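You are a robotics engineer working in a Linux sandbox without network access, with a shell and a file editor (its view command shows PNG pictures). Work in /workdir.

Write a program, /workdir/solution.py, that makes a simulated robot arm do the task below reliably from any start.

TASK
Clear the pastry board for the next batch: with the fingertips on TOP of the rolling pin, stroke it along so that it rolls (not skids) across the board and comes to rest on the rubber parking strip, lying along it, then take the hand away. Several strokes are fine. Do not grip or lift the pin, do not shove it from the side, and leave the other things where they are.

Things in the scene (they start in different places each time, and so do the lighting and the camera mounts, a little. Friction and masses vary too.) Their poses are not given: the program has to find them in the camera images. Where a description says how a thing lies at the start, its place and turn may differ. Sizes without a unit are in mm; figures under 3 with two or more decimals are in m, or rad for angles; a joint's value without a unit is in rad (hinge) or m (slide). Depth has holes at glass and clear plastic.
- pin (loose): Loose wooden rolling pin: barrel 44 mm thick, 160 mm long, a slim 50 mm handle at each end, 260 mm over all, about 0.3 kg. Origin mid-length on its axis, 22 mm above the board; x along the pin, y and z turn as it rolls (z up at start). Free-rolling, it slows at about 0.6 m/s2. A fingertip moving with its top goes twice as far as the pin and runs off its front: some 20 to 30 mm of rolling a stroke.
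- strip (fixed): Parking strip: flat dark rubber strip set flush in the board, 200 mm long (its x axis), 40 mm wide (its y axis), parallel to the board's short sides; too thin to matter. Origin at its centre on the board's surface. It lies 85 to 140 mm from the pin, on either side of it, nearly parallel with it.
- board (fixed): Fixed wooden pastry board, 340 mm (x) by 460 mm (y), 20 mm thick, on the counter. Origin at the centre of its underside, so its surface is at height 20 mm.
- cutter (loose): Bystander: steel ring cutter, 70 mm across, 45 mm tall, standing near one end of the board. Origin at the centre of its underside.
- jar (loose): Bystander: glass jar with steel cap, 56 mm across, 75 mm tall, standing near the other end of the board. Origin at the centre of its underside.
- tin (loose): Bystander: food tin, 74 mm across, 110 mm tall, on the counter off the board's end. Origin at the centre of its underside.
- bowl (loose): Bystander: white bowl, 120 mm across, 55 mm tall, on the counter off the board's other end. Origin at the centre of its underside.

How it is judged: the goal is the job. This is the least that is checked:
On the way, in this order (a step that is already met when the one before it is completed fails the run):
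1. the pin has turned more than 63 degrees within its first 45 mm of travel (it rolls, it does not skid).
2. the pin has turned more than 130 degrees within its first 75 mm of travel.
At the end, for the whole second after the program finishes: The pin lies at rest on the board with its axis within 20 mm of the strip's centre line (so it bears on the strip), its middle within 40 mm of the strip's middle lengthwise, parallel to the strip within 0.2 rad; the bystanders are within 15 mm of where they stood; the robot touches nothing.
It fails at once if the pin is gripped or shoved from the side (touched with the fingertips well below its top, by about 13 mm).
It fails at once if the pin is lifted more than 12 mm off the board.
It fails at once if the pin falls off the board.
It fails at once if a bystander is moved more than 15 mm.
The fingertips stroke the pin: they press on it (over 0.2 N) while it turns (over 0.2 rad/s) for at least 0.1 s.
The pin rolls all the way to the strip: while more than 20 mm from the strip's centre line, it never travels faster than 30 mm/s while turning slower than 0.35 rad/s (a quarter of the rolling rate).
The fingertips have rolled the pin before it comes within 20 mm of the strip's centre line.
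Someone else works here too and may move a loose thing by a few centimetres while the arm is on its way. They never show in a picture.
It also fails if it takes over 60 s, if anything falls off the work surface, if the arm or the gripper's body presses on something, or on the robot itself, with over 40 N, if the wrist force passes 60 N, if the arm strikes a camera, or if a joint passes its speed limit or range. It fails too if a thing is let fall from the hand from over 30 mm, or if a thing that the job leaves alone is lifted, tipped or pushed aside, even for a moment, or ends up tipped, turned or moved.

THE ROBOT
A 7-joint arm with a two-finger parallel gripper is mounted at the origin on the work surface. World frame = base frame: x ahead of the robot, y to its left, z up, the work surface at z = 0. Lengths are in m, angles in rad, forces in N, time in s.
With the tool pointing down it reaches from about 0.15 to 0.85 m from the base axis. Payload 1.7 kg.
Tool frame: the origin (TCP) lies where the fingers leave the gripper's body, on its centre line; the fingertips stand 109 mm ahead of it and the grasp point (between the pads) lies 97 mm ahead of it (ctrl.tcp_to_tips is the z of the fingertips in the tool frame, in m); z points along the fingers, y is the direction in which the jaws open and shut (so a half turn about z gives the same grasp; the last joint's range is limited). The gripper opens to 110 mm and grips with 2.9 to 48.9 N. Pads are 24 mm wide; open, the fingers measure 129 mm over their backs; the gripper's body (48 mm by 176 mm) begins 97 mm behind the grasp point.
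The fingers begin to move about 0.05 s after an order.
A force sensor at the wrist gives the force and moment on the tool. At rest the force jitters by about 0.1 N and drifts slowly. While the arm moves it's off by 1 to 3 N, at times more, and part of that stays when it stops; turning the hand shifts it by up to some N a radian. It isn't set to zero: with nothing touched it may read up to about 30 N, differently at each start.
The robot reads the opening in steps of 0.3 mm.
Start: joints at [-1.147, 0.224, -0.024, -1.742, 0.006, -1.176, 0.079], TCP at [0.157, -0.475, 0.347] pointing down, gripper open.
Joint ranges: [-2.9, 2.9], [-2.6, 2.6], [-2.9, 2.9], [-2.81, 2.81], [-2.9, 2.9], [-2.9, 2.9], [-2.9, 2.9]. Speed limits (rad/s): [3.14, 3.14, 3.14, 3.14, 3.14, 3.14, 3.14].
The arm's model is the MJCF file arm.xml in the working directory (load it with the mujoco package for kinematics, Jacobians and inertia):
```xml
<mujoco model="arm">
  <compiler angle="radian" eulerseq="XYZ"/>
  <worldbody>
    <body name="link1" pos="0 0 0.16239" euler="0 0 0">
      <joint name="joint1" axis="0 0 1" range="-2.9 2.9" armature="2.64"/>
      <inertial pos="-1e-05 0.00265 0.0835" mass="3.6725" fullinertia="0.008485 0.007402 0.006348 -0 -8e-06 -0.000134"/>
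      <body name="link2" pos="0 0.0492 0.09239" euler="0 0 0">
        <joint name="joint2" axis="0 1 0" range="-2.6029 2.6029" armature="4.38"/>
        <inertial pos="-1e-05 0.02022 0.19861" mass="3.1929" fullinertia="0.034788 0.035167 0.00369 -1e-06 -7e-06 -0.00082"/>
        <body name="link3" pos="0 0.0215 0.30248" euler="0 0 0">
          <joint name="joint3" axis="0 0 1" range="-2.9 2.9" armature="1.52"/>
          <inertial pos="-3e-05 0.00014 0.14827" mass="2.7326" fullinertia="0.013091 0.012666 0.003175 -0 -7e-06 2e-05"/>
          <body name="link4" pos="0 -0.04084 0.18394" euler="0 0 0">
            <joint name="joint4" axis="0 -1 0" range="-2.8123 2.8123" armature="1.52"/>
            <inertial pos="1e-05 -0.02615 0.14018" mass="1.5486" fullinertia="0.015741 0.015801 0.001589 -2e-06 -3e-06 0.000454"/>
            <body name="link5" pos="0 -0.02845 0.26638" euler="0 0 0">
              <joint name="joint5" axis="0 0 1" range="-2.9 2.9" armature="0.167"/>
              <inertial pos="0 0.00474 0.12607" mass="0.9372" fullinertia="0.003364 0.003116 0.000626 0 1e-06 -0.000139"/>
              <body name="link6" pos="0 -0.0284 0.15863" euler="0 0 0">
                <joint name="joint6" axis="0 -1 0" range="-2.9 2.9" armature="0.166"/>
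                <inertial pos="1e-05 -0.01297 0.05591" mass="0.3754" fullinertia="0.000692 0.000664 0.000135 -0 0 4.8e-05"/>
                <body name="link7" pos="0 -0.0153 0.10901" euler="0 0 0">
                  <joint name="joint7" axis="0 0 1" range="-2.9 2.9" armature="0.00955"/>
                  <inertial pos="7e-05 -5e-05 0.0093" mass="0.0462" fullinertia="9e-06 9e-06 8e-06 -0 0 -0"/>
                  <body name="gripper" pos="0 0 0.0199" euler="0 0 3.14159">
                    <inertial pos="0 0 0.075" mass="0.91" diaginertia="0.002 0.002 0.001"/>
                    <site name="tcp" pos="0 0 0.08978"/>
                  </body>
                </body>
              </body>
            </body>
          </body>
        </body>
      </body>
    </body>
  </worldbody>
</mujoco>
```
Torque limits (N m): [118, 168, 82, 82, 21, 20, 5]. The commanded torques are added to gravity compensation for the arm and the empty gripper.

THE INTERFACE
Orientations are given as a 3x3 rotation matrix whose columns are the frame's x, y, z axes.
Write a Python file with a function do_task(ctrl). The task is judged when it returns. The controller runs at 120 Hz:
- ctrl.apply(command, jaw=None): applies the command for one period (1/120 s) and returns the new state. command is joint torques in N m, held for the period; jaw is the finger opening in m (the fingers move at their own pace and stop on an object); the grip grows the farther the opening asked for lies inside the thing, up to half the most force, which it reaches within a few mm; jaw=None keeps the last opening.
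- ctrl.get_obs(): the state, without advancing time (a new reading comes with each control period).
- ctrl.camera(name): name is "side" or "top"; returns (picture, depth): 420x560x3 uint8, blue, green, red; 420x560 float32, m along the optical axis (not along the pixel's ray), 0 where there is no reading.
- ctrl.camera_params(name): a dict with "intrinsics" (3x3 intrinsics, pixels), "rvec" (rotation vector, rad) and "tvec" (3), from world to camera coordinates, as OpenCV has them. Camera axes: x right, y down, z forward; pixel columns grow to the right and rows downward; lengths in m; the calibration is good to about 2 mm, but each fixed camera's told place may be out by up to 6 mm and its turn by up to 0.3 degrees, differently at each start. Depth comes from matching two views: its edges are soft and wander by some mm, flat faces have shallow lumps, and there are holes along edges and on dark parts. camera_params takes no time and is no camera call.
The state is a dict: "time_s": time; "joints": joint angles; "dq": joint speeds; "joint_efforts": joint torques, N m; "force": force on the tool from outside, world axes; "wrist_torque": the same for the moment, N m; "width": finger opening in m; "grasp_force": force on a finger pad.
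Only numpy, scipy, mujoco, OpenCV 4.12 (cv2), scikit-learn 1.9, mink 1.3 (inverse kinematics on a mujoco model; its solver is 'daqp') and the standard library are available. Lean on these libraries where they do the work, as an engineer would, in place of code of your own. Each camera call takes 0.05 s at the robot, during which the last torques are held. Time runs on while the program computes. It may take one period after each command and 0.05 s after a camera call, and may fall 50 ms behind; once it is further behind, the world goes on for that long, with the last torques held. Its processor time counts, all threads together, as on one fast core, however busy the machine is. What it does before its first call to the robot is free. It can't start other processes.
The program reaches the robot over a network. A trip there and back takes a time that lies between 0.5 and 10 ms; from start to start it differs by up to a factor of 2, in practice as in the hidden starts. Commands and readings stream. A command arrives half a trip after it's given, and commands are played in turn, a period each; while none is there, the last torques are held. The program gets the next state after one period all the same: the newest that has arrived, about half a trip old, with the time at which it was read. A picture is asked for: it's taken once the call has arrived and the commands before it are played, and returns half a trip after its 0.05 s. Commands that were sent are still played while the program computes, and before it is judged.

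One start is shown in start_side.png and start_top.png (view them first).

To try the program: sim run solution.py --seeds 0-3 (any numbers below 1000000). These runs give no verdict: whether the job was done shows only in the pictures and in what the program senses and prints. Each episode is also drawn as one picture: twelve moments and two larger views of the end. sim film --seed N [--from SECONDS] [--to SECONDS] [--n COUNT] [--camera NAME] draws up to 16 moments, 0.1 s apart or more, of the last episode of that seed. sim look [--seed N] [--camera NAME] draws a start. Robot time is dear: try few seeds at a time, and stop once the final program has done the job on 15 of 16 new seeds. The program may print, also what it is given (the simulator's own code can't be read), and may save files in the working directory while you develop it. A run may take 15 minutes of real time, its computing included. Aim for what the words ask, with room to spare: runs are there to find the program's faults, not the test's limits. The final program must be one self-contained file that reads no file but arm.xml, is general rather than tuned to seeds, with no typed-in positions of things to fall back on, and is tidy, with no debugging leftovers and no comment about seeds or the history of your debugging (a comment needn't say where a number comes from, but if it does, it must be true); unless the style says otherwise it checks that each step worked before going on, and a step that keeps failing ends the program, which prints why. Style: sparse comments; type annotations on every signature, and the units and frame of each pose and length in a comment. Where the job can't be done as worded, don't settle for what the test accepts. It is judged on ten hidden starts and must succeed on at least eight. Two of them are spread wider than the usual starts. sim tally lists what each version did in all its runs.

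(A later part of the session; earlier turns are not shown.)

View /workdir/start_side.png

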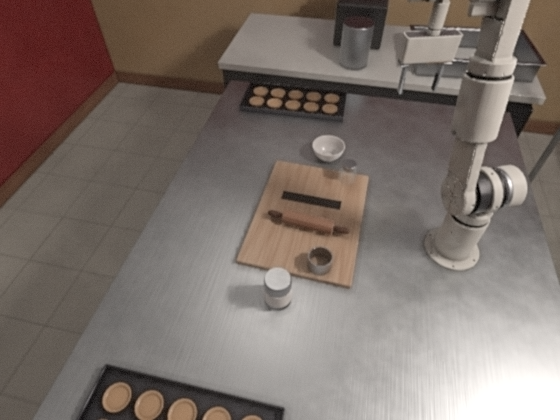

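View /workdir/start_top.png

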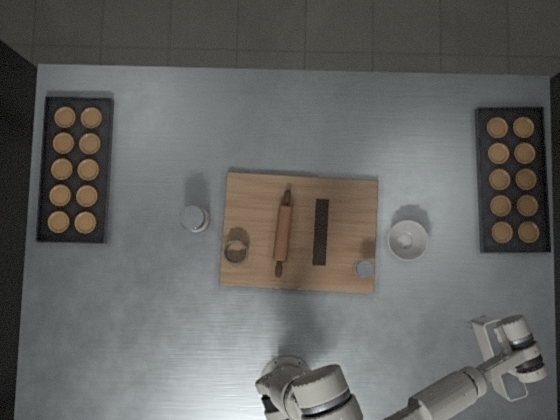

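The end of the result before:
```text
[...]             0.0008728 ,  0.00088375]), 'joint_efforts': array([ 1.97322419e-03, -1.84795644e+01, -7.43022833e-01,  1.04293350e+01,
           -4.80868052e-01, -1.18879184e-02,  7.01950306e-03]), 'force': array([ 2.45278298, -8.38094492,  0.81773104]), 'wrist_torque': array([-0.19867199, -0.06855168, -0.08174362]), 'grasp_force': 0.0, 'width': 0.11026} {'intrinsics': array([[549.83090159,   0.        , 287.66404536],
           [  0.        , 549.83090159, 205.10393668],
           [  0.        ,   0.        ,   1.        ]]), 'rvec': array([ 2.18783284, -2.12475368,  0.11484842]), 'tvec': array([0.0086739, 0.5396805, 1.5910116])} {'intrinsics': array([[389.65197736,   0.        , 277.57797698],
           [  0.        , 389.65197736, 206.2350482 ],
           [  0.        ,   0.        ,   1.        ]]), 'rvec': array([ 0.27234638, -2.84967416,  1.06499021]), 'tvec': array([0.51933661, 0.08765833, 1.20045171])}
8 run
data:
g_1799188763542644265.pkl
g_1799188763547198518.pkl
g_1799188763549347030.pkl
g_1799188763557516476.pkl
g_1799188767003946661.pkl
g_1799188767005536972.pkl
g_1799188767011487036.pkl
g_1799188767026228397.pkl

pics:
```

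```bash
cd /workdir; cat > v.py <<'E'
import numpy as np, pickle, glob, cv2
def ortho(im,p,z,res=0.0015):
    xs=np.arange(0.80,0.2,-res); ys=np.arange(0.36,-0.36,-res)
    X,Y=np.meshgrid(xs,ys,indexing='ij')
    P=np.stack([X,Y,np.full_like(X,z)],-1)
    R=cv2.Rodrigues(p['rvec'])[0]; c=(P@R.T+p['tvec'])@p['intrinsics'].T
    return cv2.remap(im,(c[...,0]/c[...,2]).astype('f4'),(c[...,1]/c[...,2]).astype('f4'),cv2.INTER_CUBIC if im.ndim==3 else cv2.INTER_NEAREST)
def height(d,p):
    v,u=np.indices(d.shape);K=p['intrinsics'];R=cv2.Rodrigues(p['rvec'])[0]
    P=(np.stack([(u-K[0,2])/K[0,0]*d,(v-K[1,2])/K[1,1]*d,d],-1)-p['tvec'])@R
    return np.where(d>0,P[...,2],-1).astype('f4')
if __name__=='__main__':
  rows=[]
  for f in sorted(glob.glob('data/g_*')):
    d=pickle.load(open(f,'rb'));r=[]
    for n in('top','side'):
        p=d[n+'_p'];im,dp=d[n][0]
        print(n,-cv2.Rodrigues(p['rvec'])[0].T@p['tvec'])
        h=ortho(height(dp,p),p,.02)
        c=cv2.applyColorMap(np.clip((h+.01)/.09*255,0,255).astype('u1'),cv2.COLORMAP_TURBO);c[h<-.5]=0
        r+=[ortho(im,p,.02),c]
    rows.append(np.hstack(r))
  cv2.imwrite('a.png',np.vstack(rows[:4]));cv2.imwrite('b.png',np.vstack(rows[4:]))
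E
python v.py
```

View /workdir/a.png

View /workdir/b.png

```text
top [ 0.36365358 -0.0026937   1.63582781]
side [0.35775146 0.8215412  0.98224299]
top [ 0.39255874 -0.00620887  1.66873777]
side [0.37369121 0.82370385 0.97109424]
top [0.36583464 0.02596497 1.63458169]
side [0.3727523  0.81063114 0.97412061]
top [0.36647509 0.005289   1.65269398]
side [0.35627412 0.81319632 0.97829809]
top [0.35069708 0.00516909 1.64305601]
side [0.34891358 0.80726945 0.97213896]
top [ 0.38252425 -0.00321052  1.65836687]
side [0.34928949 0.82211319 0.97222553]
top [0.36967405 0.00501763 1.66605135]
side [0.36269841 0.81018598 0.99240762]
top [0.36148441 0.0099171  1.63276987]
side [0.3578033  0.83691845 0.96485099]
```

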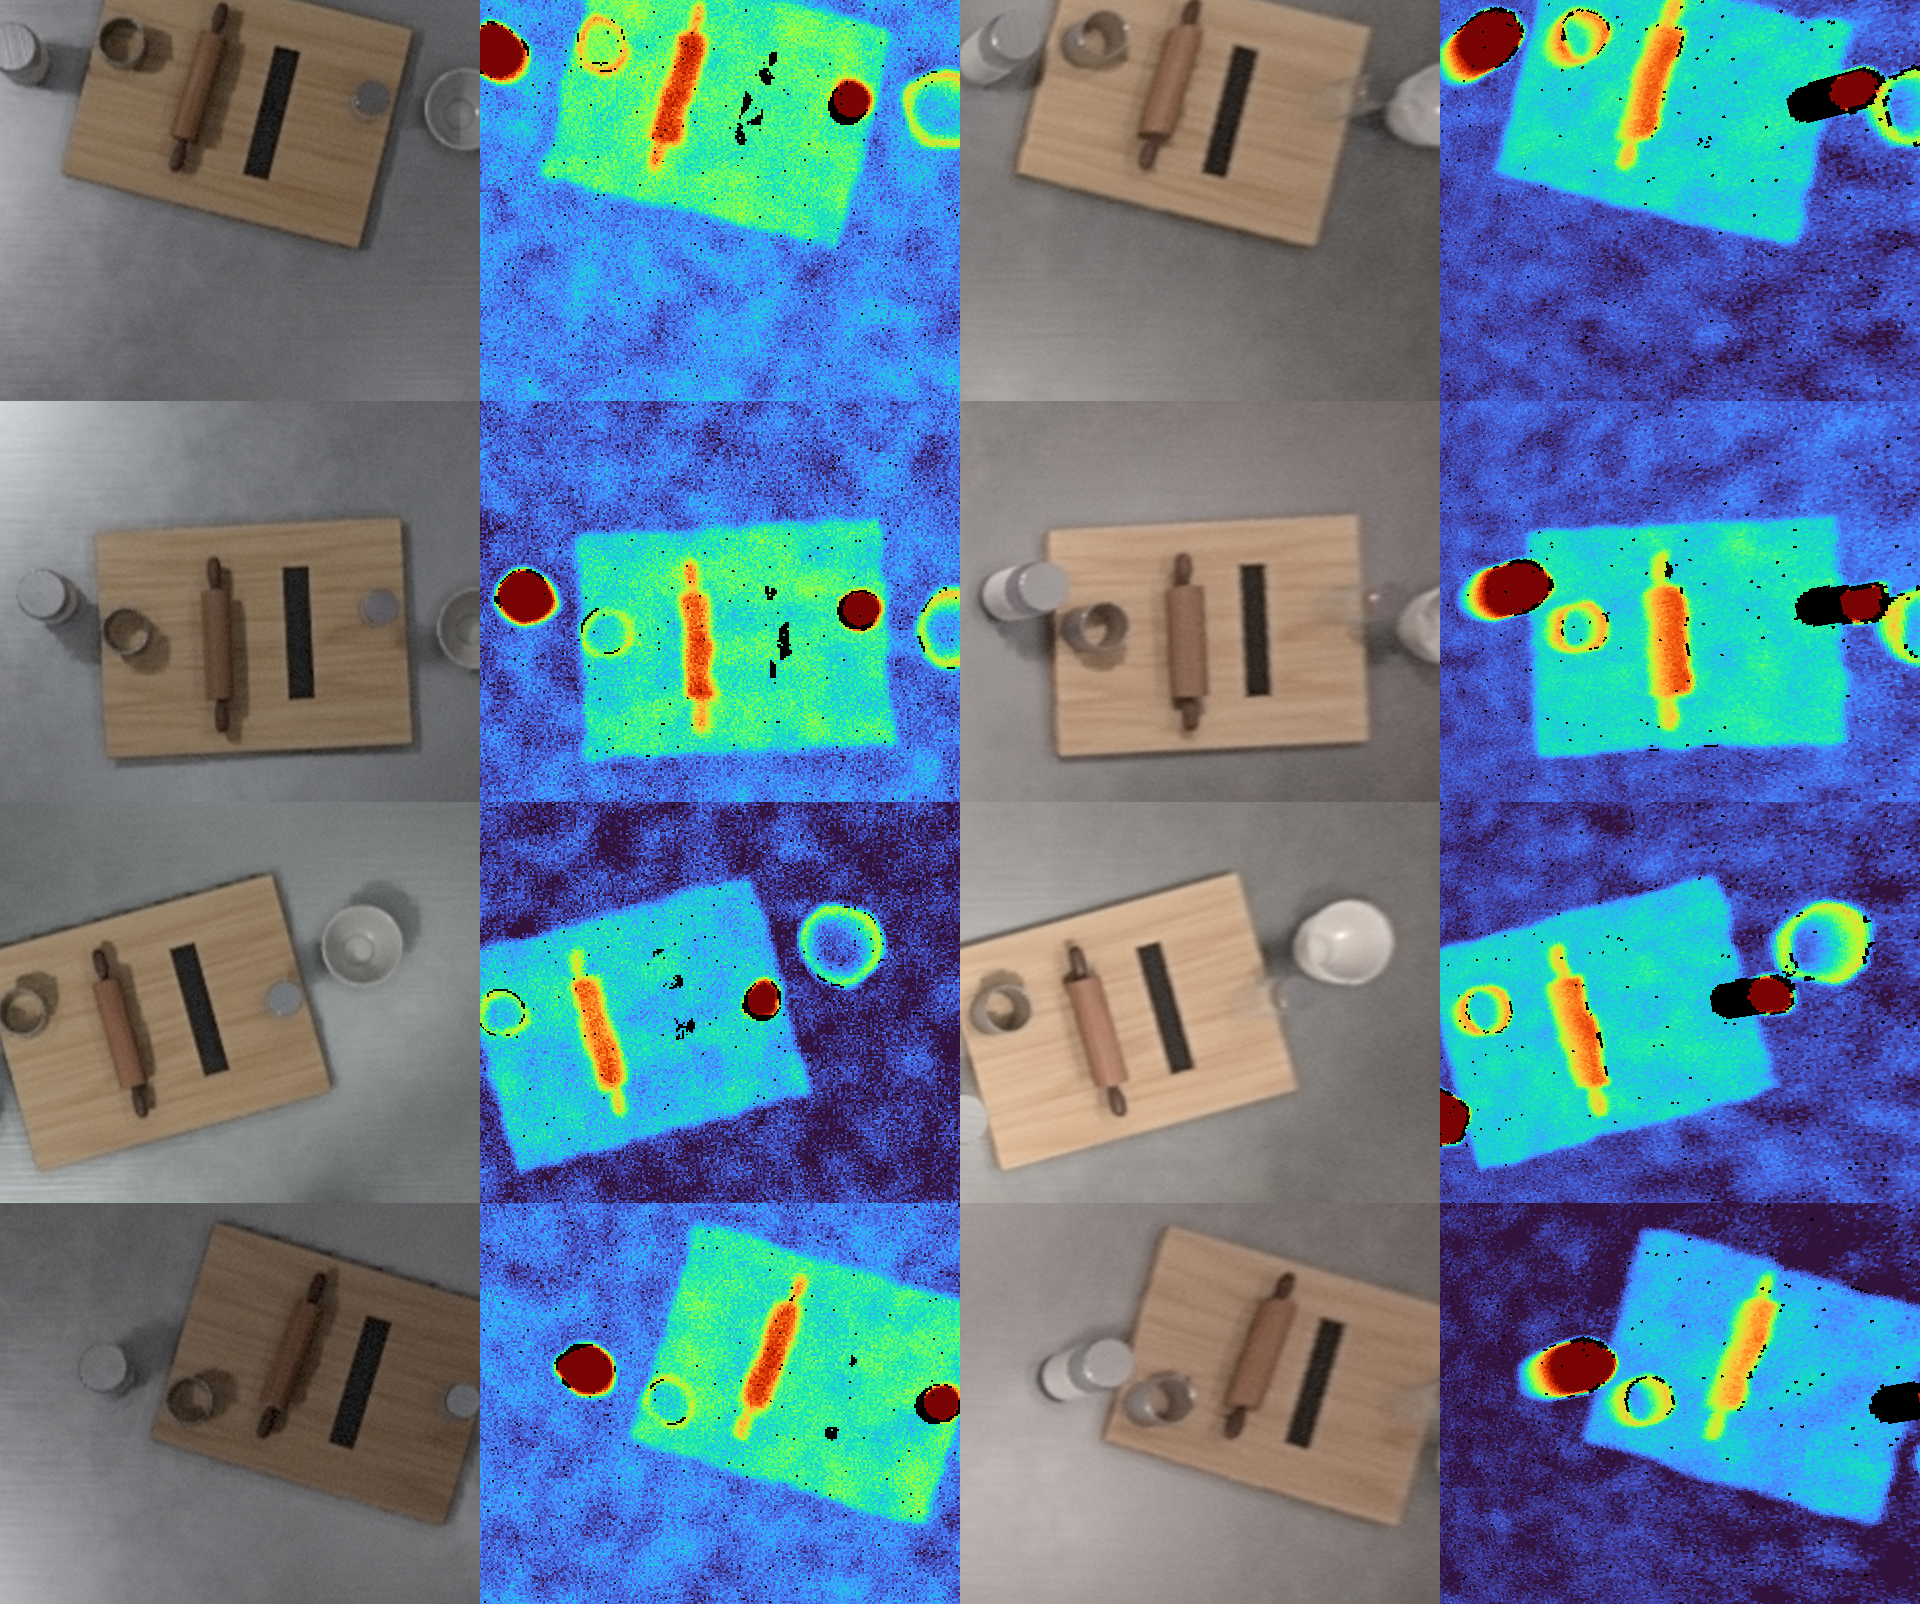

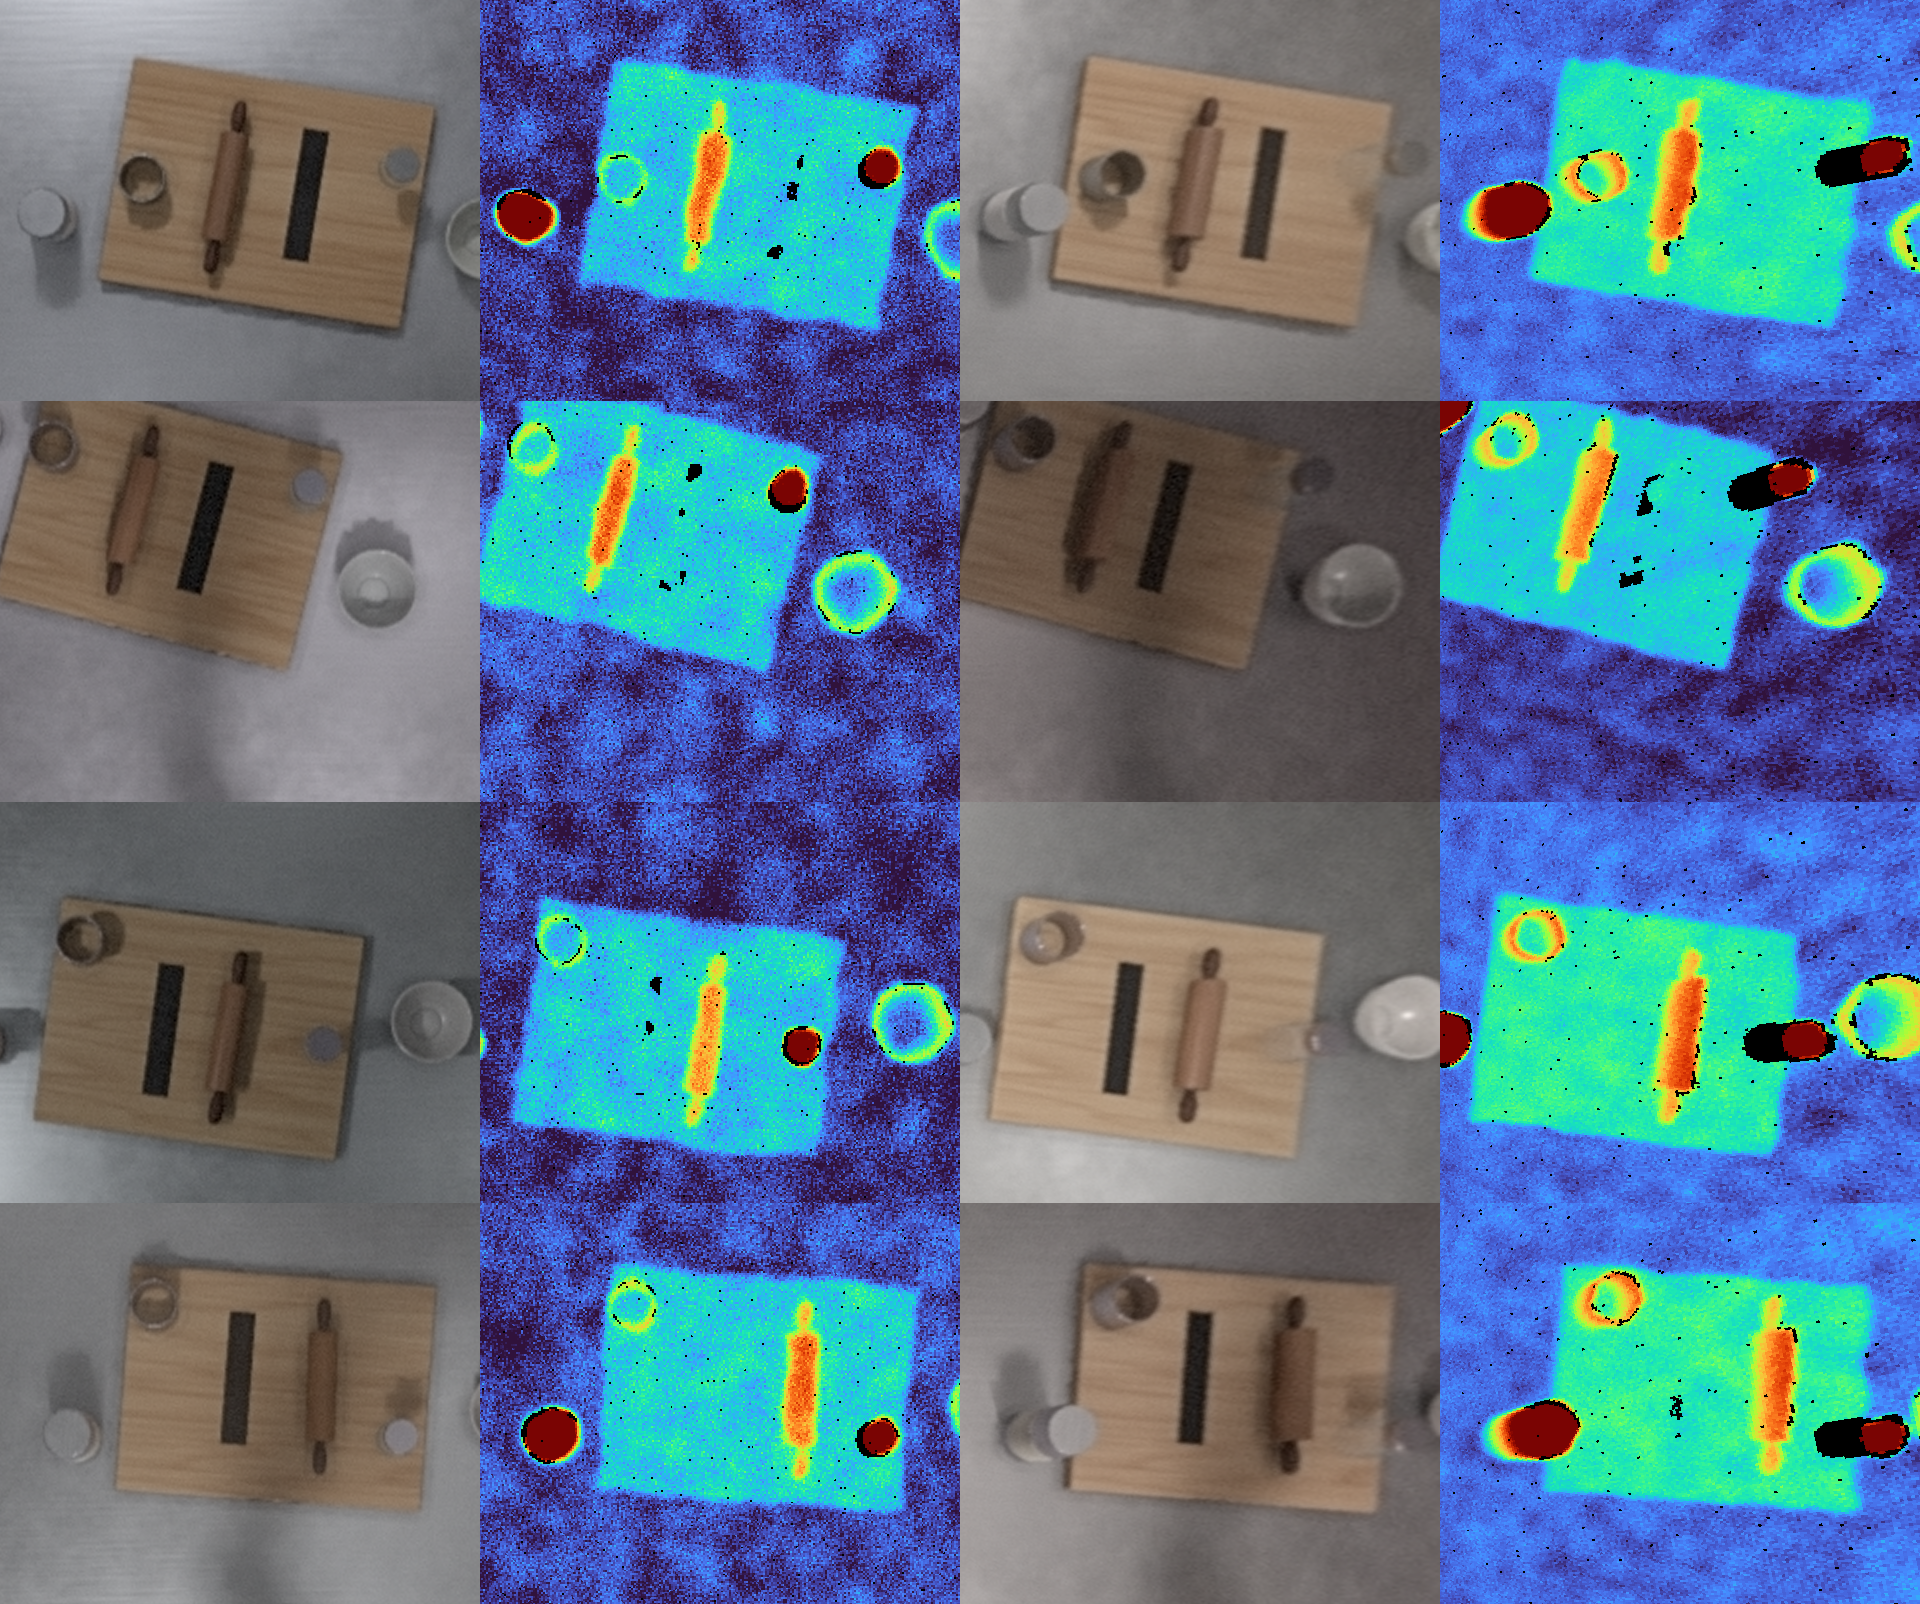

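```bash
cd /workdir; cat > solution.py <<'E'
"""Roll a rolling pin onto its parking strip with fingertip strokes along its top.

Units are m, rad, s and N. Poses are in the world (robot base) frame unless noted.
"""
from dataclasses import dataclass
from typing import Any, Iterator

import cv2
import mink
import mujoco
import numpy as np
from scipy.optimize import least_squares
from scipy.spatial.transform import Rotation

cv2.setNumThreads(1)

DT = 1 / 120  # s
UP = np.array([0.0, 0.0, 1.0])  # world

BOARD_SIZE = (0.460, 0.340)  # m, long and short side
BOARD_TOP = 0.020  # m, world z
STRIP_SIZE = (0.200, 0.040)  # m, long and short side
PIN_SIZE = (0.260, 0.044)  # m, length with handles and thickness
PIN_RADIUS = 0.022  # m
BARREL_HALF = 0.080  # m, along the pin
PIN_AXIS_Z = BOARD_TOP + PIN_RADIUS  # m, world z
PIN_TOP = PIN_AXIS_Z + PIN_RADIUS  # m, world z


class StepFailed(Exception):
    """A step of the job did not work; the message says why."""


@dataclass
class Bar:
    """Pose of a long thing lying level."""

    centre: np.ndarray  # m, world xy
    yaw: float  # rad, long axis from world x

    @property
    def along(self) -> np.ndarray:
        return np.array([np.cos(self.yaw), np.sin(self.yaw)])

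    @property
    def across(self) -> np.ndarray:
        return np.array([-np.sin(self.yaw), np.cos(self.yaw)])

    def local(self, points: np.ndarray) -> tuple[np.ndarray, np.ndarray]:
        """World points (m) to their distances (m) along and across the bar."""
        offset = points[..., :2] - self.centre
        return offset @ self.along, offset @ self.across


def wrap_half_turn(angle: float) -> float:
    return (angle + np.pi / 2) % np.pi - np.pi / 2


def fit_plane(points: np.ndarray) -> np.ndarray:
    """(a, b, c) of the dominant near-level plane z = a x + b y + c of world points (m)."""
    design = np.c_[points[:, :2], np.ones(len(points))]
    plane = np.array([0.0, 0.0, np.median(points[:, 2])])
    for band in (0.012, 0.008, 0.006):  # m
        near = np.abs(design @ plane - points[:, 2]) < band
        plane = np.linalg.lstsq(design[near], points[near, 2], rcond=None)[0]
    return plane


def find_bar(mask: np.ndarray, points: np.ndarray, size: tuple[float, float],
             tolerance: float, what: str) -> Bar:
    """The blob of the mask whose world points (m) span size (m) to within tolerance (m)."""
    count, labels, stats, _ = cv2.connectedComponentsWithStats(mask.astype(np.uint8))
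    best = None
    for label in range(1, count):
        if stats[label, cv2.CC_STAT_AREA] < 100:
            continue
        xy = points[labels == label][:, :2].astype(np.float32)
        centre, sides, degrees = cv2.minAreaRect(xy)
        misfit = np.abs(np.sort(sides)[::-1] - size).max()
        if misfit < tolerance:
            yaw = np.radians(degrees if sides[0] > sides[1] else degrees + 90)
            best, tolerance = Bar(np.array(centre), wrap_half_turn(yaw)), misfit
    if best is None:
        raise StepFailed(f"cannot find the {what}")
    return best


class Camera:
    """A fixed depth camera whose told pose is corrected against the board and the hand."""

    def __init__(self, ctrl: Any, name: str) -> None:
        self.ctrl, self.name = ctrl, name
        params = ctrl.camera_params(name)
        rotation = cv2.Rodrigues(np.asarray(params["rvec"], float))[0]
        self.origin = -rotation.T @ np.ravel(params["tvec"])  # m, world
        rows, columns = np.indices((420, 560))
        pixels = np.stack([columns, rows, np.ones_like(rows)], axis=-1)
        # World direction of each pixel, per m of depth.
        self.rays = (pixels @ (np.linalg.inv(params["intrinsics"]).T @ rotation)).astype(np.float32)

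    def capture(self) -> tuple[np.ndarray, np.ndarray]:
        """The picture, and each pixel's world point (m; NaN where there is no depth)."""
        picture, depth = self.ctrl.camera(self.name)
        depth = np.where(depth > 0, depth, np.nan)
        return picture, self.rays * depth[..., None] + self.origin.astype(np.float32)

    def level_on_board(self) -> Bar:
        """Find the board, and correct the camera so that the board is level at its known height."""
        _, points = self.capture()
        x, y, z = np.moveaxis(points, -1, 0)
        nearby = (x > 0.05) & (np.hypot(x, y) < 1.1) & (np.abs(z) < 0.05)
        a, b, c = fit_plane(points[nearby][::10])
        raised = nearby & (np.abs(z - (a * x + b * y + c) - BOARD_TOP) < 0.009)
        raised = cv2.morphologyEx(cv2.medianBlur(raised.astype(np.uint8), 5),
                                  cv2.MORPH_OPEN, np.ones((3, 3), np.uint8))
        board = find_bar(nearby & (raised > 0), points, BOARD_SIZE, 0.10, "board")

        a, b, c = fit_plane(points[inside(board, points, BOARD_SIZE, -0.02) & (raised > 0)][::3])
        pivot = np.append(board.centre, np.dot([a, b], board.centre) + c)  # m, world
        tilt = Rotation.align_vectors([UP], [[-a, -b, 1.0]])[0].as_matrix()
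        self.rays = self.rays @ tilt.T.astype(np.float32)
        self.origin = tilt @ (self.origin - pivot) + np.append(board.centre, BOARD_TOP)
        return board

    def find_strip(self, board: Bar) -> Bar:
        picture, points = self.capture()
        on_plane = self.origin + self.rays * ((BOARD_TOP - self.origin[2]) / self.rays[..., 2:])
        flat = inside(board, on_plane, BOARD_SIZE, -0.02) & ~(points[..., 2] > BOARD_TOP + 0.012)
        red = cv2.GaussianBlur(picture[..., 2], (3, 3), 0)
        rubber, wood = np.percentile(red[flat], [2, 50])
        # Lower thresholds part the strip from any shadow that touches it.
        for share in (0.45, 0.3, 0.15):
            try:
                dark = flat & (red < rubber + share * (wood - rubber))
                return find_bar(dark, on_plane, STRIP_SIZE, 0.012, "strip")
            except StepFailed:
                continue
        raise StepFailed("cannot find the strip")

    def find_pin(self, board: Bar) -> Bar:
        _, points = self.capture()
        z = points[..., 2]
        raised = (z > BOARD_TOP + 0.013) & (z < PIN_TOP + 0.008)
        raised[raised] = inside(board, points[raised], BOARD_SIZE, 0.03)
        rough = find_bar(raised, points, PIN_SIZE, 0.04, "pin")
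        return fit_barrel(points[raised], rough)


def inside(bar: Bar, points: np.ndarray, size: tuple[float, float], margin: float) -> np.ndarray:
    """Which world points (m) lie over the bar's rectangle of size (m), grown by margin (m)."""
    along, across = bar.local(points)
    return (np.abs(along) < size[0] / 2 + margin) & (np.abs(across) < size[1] / 2 + margin)


def fit_barrel(points: np.ndarray, rough: Bar) -> Bar:
    """Refine the pin's sideways place and yaw by fitting its barrel to world points (m)."""
    along, across = rough.local(points)
    height = points[:, 2] - PIN_AXIS_Z
    barrel = (np.abs(along) < BARREL_HALF - 0.008) & (np.abs(across) < 0.035) & (height > 0.002)
    along, across, height = along[barrel], across[barrel], height[barrel]

    def misfit(guess: np.ndarray) -> np.ndarray:
        return np.hypot(across - guess[0] - guess[1] * along, height) - PIN_RADIUS

    fit = least_squares(misfit, [0.0, 0.0], loss="soft_l1", f_scale=0.002, x_scale=[0.01, 0.1])
    if len(along) < 100 or np.median(np.abs(fit.fun)) > 0.004:
        raise StepFailed("what was taken for the pin is not a barrel lying on the board")
    return Bar(rough.centre + fit.x[0] * rough.across, rough.yaw + np.arctan(fit.x[1]))
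E
cat > t.py <<'E'
import pickle,glob,time,numpy as np,solution as S
class C:
    def __init__(s,d): s.d=d;s.i=0
    def camera_params(s,n): return s.d[n+'_p']
    def camera(s,n): s.i+=1; return s.d[n][s.i%3]
np.set_printoptions(precision=1,suppress=True)
for f in sorted(glob.glob('data/g_*')):
    c=C(pickle.load(open(f,'rb')))
    for n in('top','side'):
        cam=S.Camera(c,n);o=cam.origin;t0=time.process_time();b=cam.level_on_board();t1=time.process_time();s=cam.find_strip(b);t2=time.process_time()
        ps=[cam.find_pin(b) for _ in range(3)];t3=time.process_time()
        print(n.ljust(4),(cam.origin-o)*1e3,'strip',s.centre*1e3,'%.3f %.3f'%(s.yaw,S.wrap_half_turn(b.yaw+np.pi/2)),*['%s %.3f'%(np.array(s.local(p.centre))*1e3,p.yaw-s.yaw) for p in ps],'%.2f %.2f %.2f'%(t1-t0,t2-t1,(t3-t2)/3))
E
python t.py
```

```text
top  [16.8  7.8 -2.6] strip [630.4 -46.7] -0.246 -0.240 [  4.  111.6] -0.055 [  5.6 112. ] -0.044 [  5.6 113.8] -0.073 0.03 0.02 0.01
side [2.8 0.  3. ] strip [634.1 -46.6] -0.246 -0.232 [ 14.6 115.6] -0.046 [ 13.1 115.4] -0.048 [ 13.1 115.5] -0.046 0.02 0.01 0.01
top  [ 1.  -1.4 -1.9] strip [452.1 -87.4] 0.047 0.056 [-13.6 121.8] 0.025 [-14.2 121.4] 0.036 [-14.2 120.9] 0.052 0.02 0.01 0.01
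side [-1.1 -3.2  3.9] strip [456.8 -83.8] 0.050 0.042 [-12.1 123.7] 0.011 [-11.2 123.6] 0.030 [-13.5 123.2] 0.007 0.02 0.01 0.01
top  [ 5.2 16.7  6.3] strip [489.7  61.4] 0.272 0.278 [ -2.2 124.2] 0.020 [ -2.1 122.8] 0.037 [ -2.2 123.1] 0.009 0.02 0.01 0.01
side [-1.3  0.3  2.9] strip [491.2  49.7] 0.271 0.260 [ -2.9 122.8] -0.001 [ -3.1 122.9] 0.012 [ -3.9 123.6] 0.009 0.02 0.01 0.01
top  [-6.7  5.5 -4. ] strip [ 531.5 -179.1] -0.293 -0.294 [  6.  109.6] -0.061 [  4.6 108.3] -0.143 [  2.5 111.5] -0.080 0.02 0.01 0.01
side [-4.4  3.3  4. ] strip [ 532.2 -180.6] -0.293 -0.292 [  5.9 111. ] -0.043 [  8.3 110.3] -0.062 [  5.9 111.6] -0.055 0.02 0.01 0.01
top  [ 19.1 -13.1   6.5] strip [507.9 -98.4] -0.160 -0.172 [ -9.3 119.6] -0.062 [ -8.2 120. ] -0.062 [ -8.  121.9] -0.074 0.02 0.01 0.01
side [ 3.  -0.6 -0.3] strip [509.3 -93.1] -0.155 -0.165 [ -9.3 121.7] -0.023 [ -9.1 122. ] -0.017 [-10.5 122.6] -0.014 0.02 0.01 0.01
top  [-5.1  1.8  3.5] strip [610.9  52.8] -0.253 -0.246 [ -1.9 107.9] -0.039 [ -2.2 109.2] -0.017 [ -1. 108.] 0.002 0.02 0.01 0.01
side [-0.3  0.1  4.4] strip [613.8  50.2] -0.256 -0.251 [  1.5 108.3] -0.034 [ -1.1 108. ] -0.033 [ -0.5 108.5] -0.024 0.02 0.01 0.01
top  [4.4 1.8 5.4] strip [459.1 115.7] -0.130 -0.139 [ -5.  -94.3] 0.029 [ -1.9 -93.2] 0.031 [ -2.1 -96. ] -0.064 0.02 0.01 0.01
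side [-0.7  3.3 -4.9] strip [460.5 117.5] -0.127 -0.131 [  3.3 -97. ] -0.037 [  0.4 -96.9] -0.025 [  2.7 -95.9] -0.039 0.02 0.01 0.01
top  [-6.2 -4.7  2.7] strip [538.4   3.4] -0.073 -0.065 [ -11.1 -123.7] 0.002 [ -12.1 -122.3] 0.005 [  -9.4 -123.1] 0.004 0.02 0.01 0.01
side [ 2.1  1.1 -3.4] strip [537.3   9.6] -0.076 -0.081 [  -1.3 -124. ] 0.042 [  -4.8 -124.8] 0.055 [  -3.4 -124.5] 0.068 0.02 0.01 0.01
```

```bash
cd /workdir; grep -n "^class\|^def" solution.py; cat >> solution.py <<'E'


def ramp(duration: float) -> Iterator[float]:
    """Minimum-jerk progress from 0 to 1 over duration (s), one value per control period."""
    steps = max(1, round(duration / DT))
    for t in np.arange(1, steps + 1) / steps:
        yield t ** 3 * (10 - 15 * t + 6 * t ** 2)


class Arm:
    """Torque servo for the downward-pointing hand.

    A hand pose is (x, y, z, yaw): the point between the fingertips (m, world) and the
    direction in which the jaws open (rad from world x).
    """

    STIFFNESS = np.array([400, 400, 400, 400, 500, 500, 900])  # 1/s^2
    DAMPING = 32.0  # 1/s
    INTEGRAL_RATE = 4.0  # 1/s
    TORQUE_LIMIT = 0.5 * np.array([118, 168, 82, 82, 21, 20, 5])  # N m

    def __init__(self, ctrl: Any) -> None:
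        self.ctrl = ctrl
        self.model = mujoco.MjModel.from_xml_path("arm.xml")
        self.data = mujoco.MjData(self.model)
        self.inertia = np.zeros((7, 7))
        self.integral = np.zeros(7)  # rad
        self.speed = np.zeros(7)  # rad/s, of the joint reference
        self.state = ctrl.get_obs()
        self.reference = mink.Configuration(self.model, np.array(self.state["joints"]))
        self.hand_task = mink.FrameTask("tcp", "site", position_cost=1.0, orientation_cost=0.5)
        self.elbow_task = mink.PostureTask(self.model, cost=np.array([0, 0, 1e-2, 0, 0, 0, 0]))
        self.elbow_task.set_target_from_configuration(self.reference)
        self.target = self.pose()

    def pose(self) -> np.ndarray:
        self.data.qpos[:] = self.state["joints"]
        mujoco.mj_kinematics(self.model, self.data)
        site = self.data.site("tcp")
        axes = site.xmat.reshape(3, 3)
        tips = site.xpos + self.ctrl.tcp_to_tips * axes[:, 2]
        return np.append(tips, np.arctan2(axes[1, 1], axes[0, 1]))

    def step(self, target: np.ndarray) -> None:
        """Servo towards the target hand pose for one period."""
        self.target = target.copy()
        jaws = np.array([np.cos(target[3]), np.sin(target[3]), 0.0])
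        self.hand_task.set_target(mink.SE3.from_rotation_and_translation(
            mink.SO3.from_matrix(np.column_stack([np.cross(jaws, -UP), jaws, -UP])),
            target[:3] + self.ctrl.tcp_to_tips * UP))
        speed = mink.solve_ik(self.reference, [self.hand_task, self.elbow_task], DT, "daqp", 1e-4)
        speed /= max(1.0, np.abs(speed).max() / 2.0)
        acceleration = np.clip((speed - self.speed) / DT, -8.0, 8.0)
        self.speed = speed

        error = self.reference.q - DT * speed - self.state["joints"]
        self.reference.integrate_inplace(speed, DT)
        self.integral = np.clip(self.integral + self.INTEGRAL_RATE * error * DT, -0.05, 0.05)
        self.data.qpos[:] = self.state["joints"]
        mujoco.mj_forward(self.model, self.data)
        wanted = (acceleration + self.STIFFNESS * (error + self.integral)
                  + self.DAMPING * (speed - self.state["dq"]))
        torque = np.zeros(7)
        mujoco.mj_mulM(self.model, self.data, torque, wanted)
        self.torque = torque
        self.state = self.ctrl.apply(np.clip(torque, -self.TORQUE_LIMIT, self.TORQUE_LIMIT), 0.09)

    def move(self, goal: np.ndarray, duration: float) -> None:
        start = self.target
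        for progress in ramp(duration):
            self.step(start + progress * (goal - start))
E
cat > p1.py <<'E'

def do_task(ctrl):
    import pickle,time
    arm=Arm(ctrl); cam=Camera(ctrl,'side'); log=[]; pics=[]
    st=arm.step
    def step(t):
        st(t); s=arm.state; log.append(np.r_[s['time_s'],t,arm.pose(),s['force'],s['wrist_torque'],arm.reference.q-s['joints'],s['dq'],arm.torque,arm.speed])
    arm.step=step
    b=cam.level_on_board(); s=cam.find_strip(b); p=cam.find_pin(b)
    print(arm.target)
    yaw=p.yaw
    az=np.arctan2(p.centre[1],p.centre[0])-np.arctan2(arm.target[1],arm.target[0])
    yaw=arm.target[3]+az+wrap_half_turn(p.yaw-arm.target[3]-az)
    arm.move(np.r_[p.centre,0.2,yaw],2.5)
    for z in (0.13,0.085):
        arm.move(np.r_[p.centre,z,yaw],.8); arm.move(arm.target,.4)
        for i in range(3):
            pics.append((arm.pose(),cam.capture(),arm.state['width'],cam.origin)); arm.move(arm.target,.1)
    p=cam.find_pin(b); print(p, arm.state['joints'])
    arm.move(np.r_[p.centre,0.075,yaw],.6);arm.move(arm.target,.3)
    f0=arm.state['force'][2]
    while arm.state['force'][2]-f0<5 and arm.target[2]>0.055: arm.step(arm.target-[0,0,0.012*DT,0])
    arm.move(arm.target,.5); print(arm.pose())
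    arm.move(np.r_[p.centre,0.085,yaw],.8); print(cam.find_pin(b))
    pickle.dump((np.array(log),pics),open('data/p1_%d.pkl'%(p.centre[0]*1e3),'wb'))
E
cat solution.py p1.py > dev.py; sim run dev.py --seeds 0-1; ls pics data; python -c "import matplotlib"
```

```text
30:class StepFailed(Exception):
35:class Bar:
55:def wrap_half_turn(angle: float) -> float:
59:def fit_plane(points: np.ndarray) -> np.ndarray:
69:def find_bar(mask: np.ndarray, points: np.ndarray, size: tuple[float, float],
88:class Camera:
149:def inside(bar: Bar, points: np.ndarray, size: tuple[float, float], margin: float) -> np.ndarray:
155:def fit_barrel(points: np.ndarray, rough: Bar) -> Bar:
seed 0: stopped at 6.01 s: the program stopped with an error, or used up its computing time (6.01 s)
  peaks (forces smoothed over 0.04 s; joint_speed as a share of its limit): {'wrist_N': 3.0, 'joint_speed': 0.31}
  printed:
    Traceback (most recent call last):
      File "/workdir/dev.py", line 258, in do_task
        p=cam.find_pin(b); print(p, arm.state['joints'])
      File "/workdir/dev.py", line 145, in find_pin
        rough = find_bar(raised, points, PIN_SIZE, 0.04, "pin")
      File "/workdir/dev.py", line 84, in find_bar
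        raise StepFailed(f"cannot find the {what}")
    program.StepFailed: cannot find the pin
    [ 0.1566158  -0.47449201  0.23790356 -2.82279897]
seed 1: stopped at 6.01 s: the program stopped with an error, or used up its computing time (6.01 s)
  peaks (forces smoothed over 0.04 s; joint_speed as a share of its limit): {'wrist_N': 3.02, 'joint_speed': 0.49}
  printed:
    Traceback (most recent call last):
      File "/workdir/dev.py", line 258, in do_task
        p=cam.find_pin(b); print(p, arm.state['joints'])
      File "/workdir/dev.py", line 145, in find_pin
        rough = find_bar(raised, points, PIN_SIZE, 0.04, "pin")
      File "/workdir/dev.py", line 84, in find_bar
        raise StepFailed(f"cannot find the {what}")
    program.StepFailed: cannot find the pin
    [ 0.15661578 -0.4744947   0.23789531 -2.82278385]
seed 0 drawn, picture: /workdir/pics/film_10_0.png
seed 1 drawn, picture: /workdir/pics/film_10_1.png
2 run
data:
g_1799188763542644265.pkl
g_1799188763547198518.pkl
g_1799188763549347030.pkl
g_1799188763557516476.pkl
g_1799188767003946661.pkl
g_1799188767005536972.pkl
g_1799188767011487036.pkl
g_1799188767026228397.pkl

pics:
film_10_0.png
film_10_1.png
Traceback (most recent call last):
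  File "<string>", line 1, in <module>
    import matplotlib
ModuleNotFoundError: No module named 'matplotlib'
```

View /workdir/pics/film_10_0.png

```bash
cd /workdir; sed -i 's/    p=cam.find_pin(b); print(p, arm/    print(p, arm/; s/; print(cam.find_pin(b))//' p1.py; cat solution.py p1.py > dev.py; sim run dev.py --seeds 0-1; ls data
```

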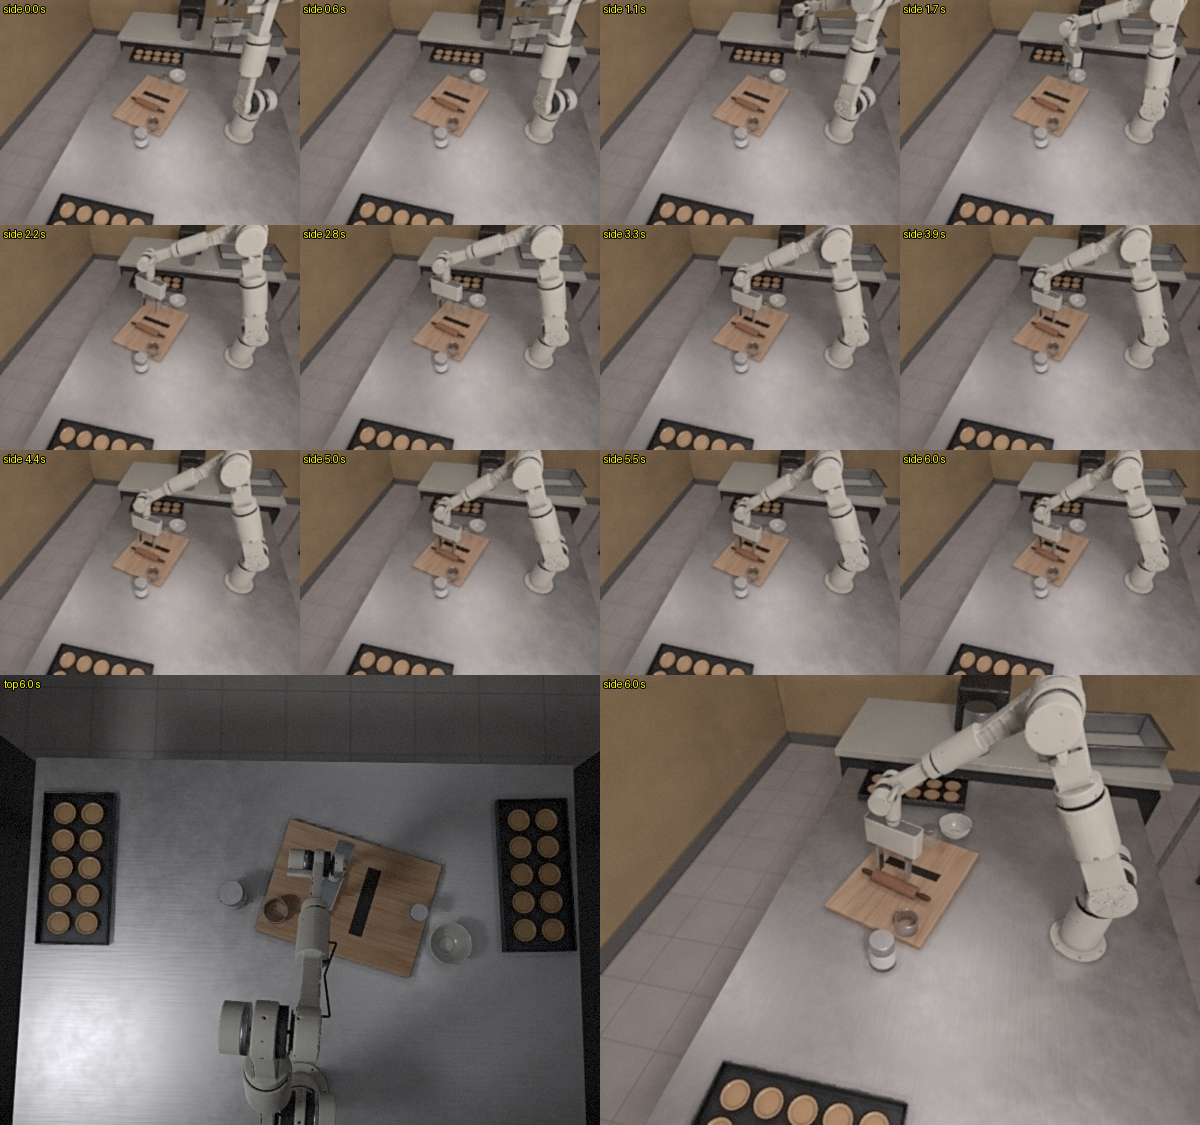

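```text
seed 0: ran (10.41 s)
  peaks (forces smoothed over 0.04 s; joint_speed as a share of its limit): {'wrist_N': 4.69, 'joint_speed': 0.31}
  printed:
    [ 0.1566158  -0.47449201  0.23790356 -2.82279897]
    Bar(centre=array([ 0.57148557, -0.07603934]), yaw=np.float64(-0.3499607247435872)) [-0.04150219  0.52572071 -0.02425686 -1.71605763  0.01543424 -0.89999933
     -1.29228592]
    [ 0.57152109 -0.07605079  0.06387448 -0.35089068]
seed 1: ran (10.4 s)
  peaks (forces smoothed over 0.04 s; joint_speed as a share of its limit): {'wrist_N': 3.81, 'joint_speed': 0.49}
  printed:
    [ 0.15661578 -0.4744947   0.23789531 -2.82278385]
    Bar(centre=array([0.45491967, 0.16740191]), yaw=np.float64(0.25974291444967285)) [ 0.45932291  0.37776673 -0.02426118 -1.96159886  0.01241432 -0.80238118
     -1.40112983]
    [0.45492016 0.16742747 0.06383438 0.25821971]
seed 0 drawn, picture: /workdir/pics/film_12_0.png
seed 1 drawn, picture: /workdir/pics/film_12_1.png
2 run
g_1799188763542644265.pkl
g_1799188763547198518.pkl
g_1799188763549347030.pkl
g_1799188763557516476.pkl
g_1799188767003946661.pkl
g_1799188767005536972.pkl
g_1799188767011487036.pkl
g_1799188767026228397.pkl
p1_454.pkl
p1_571.pkl
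```

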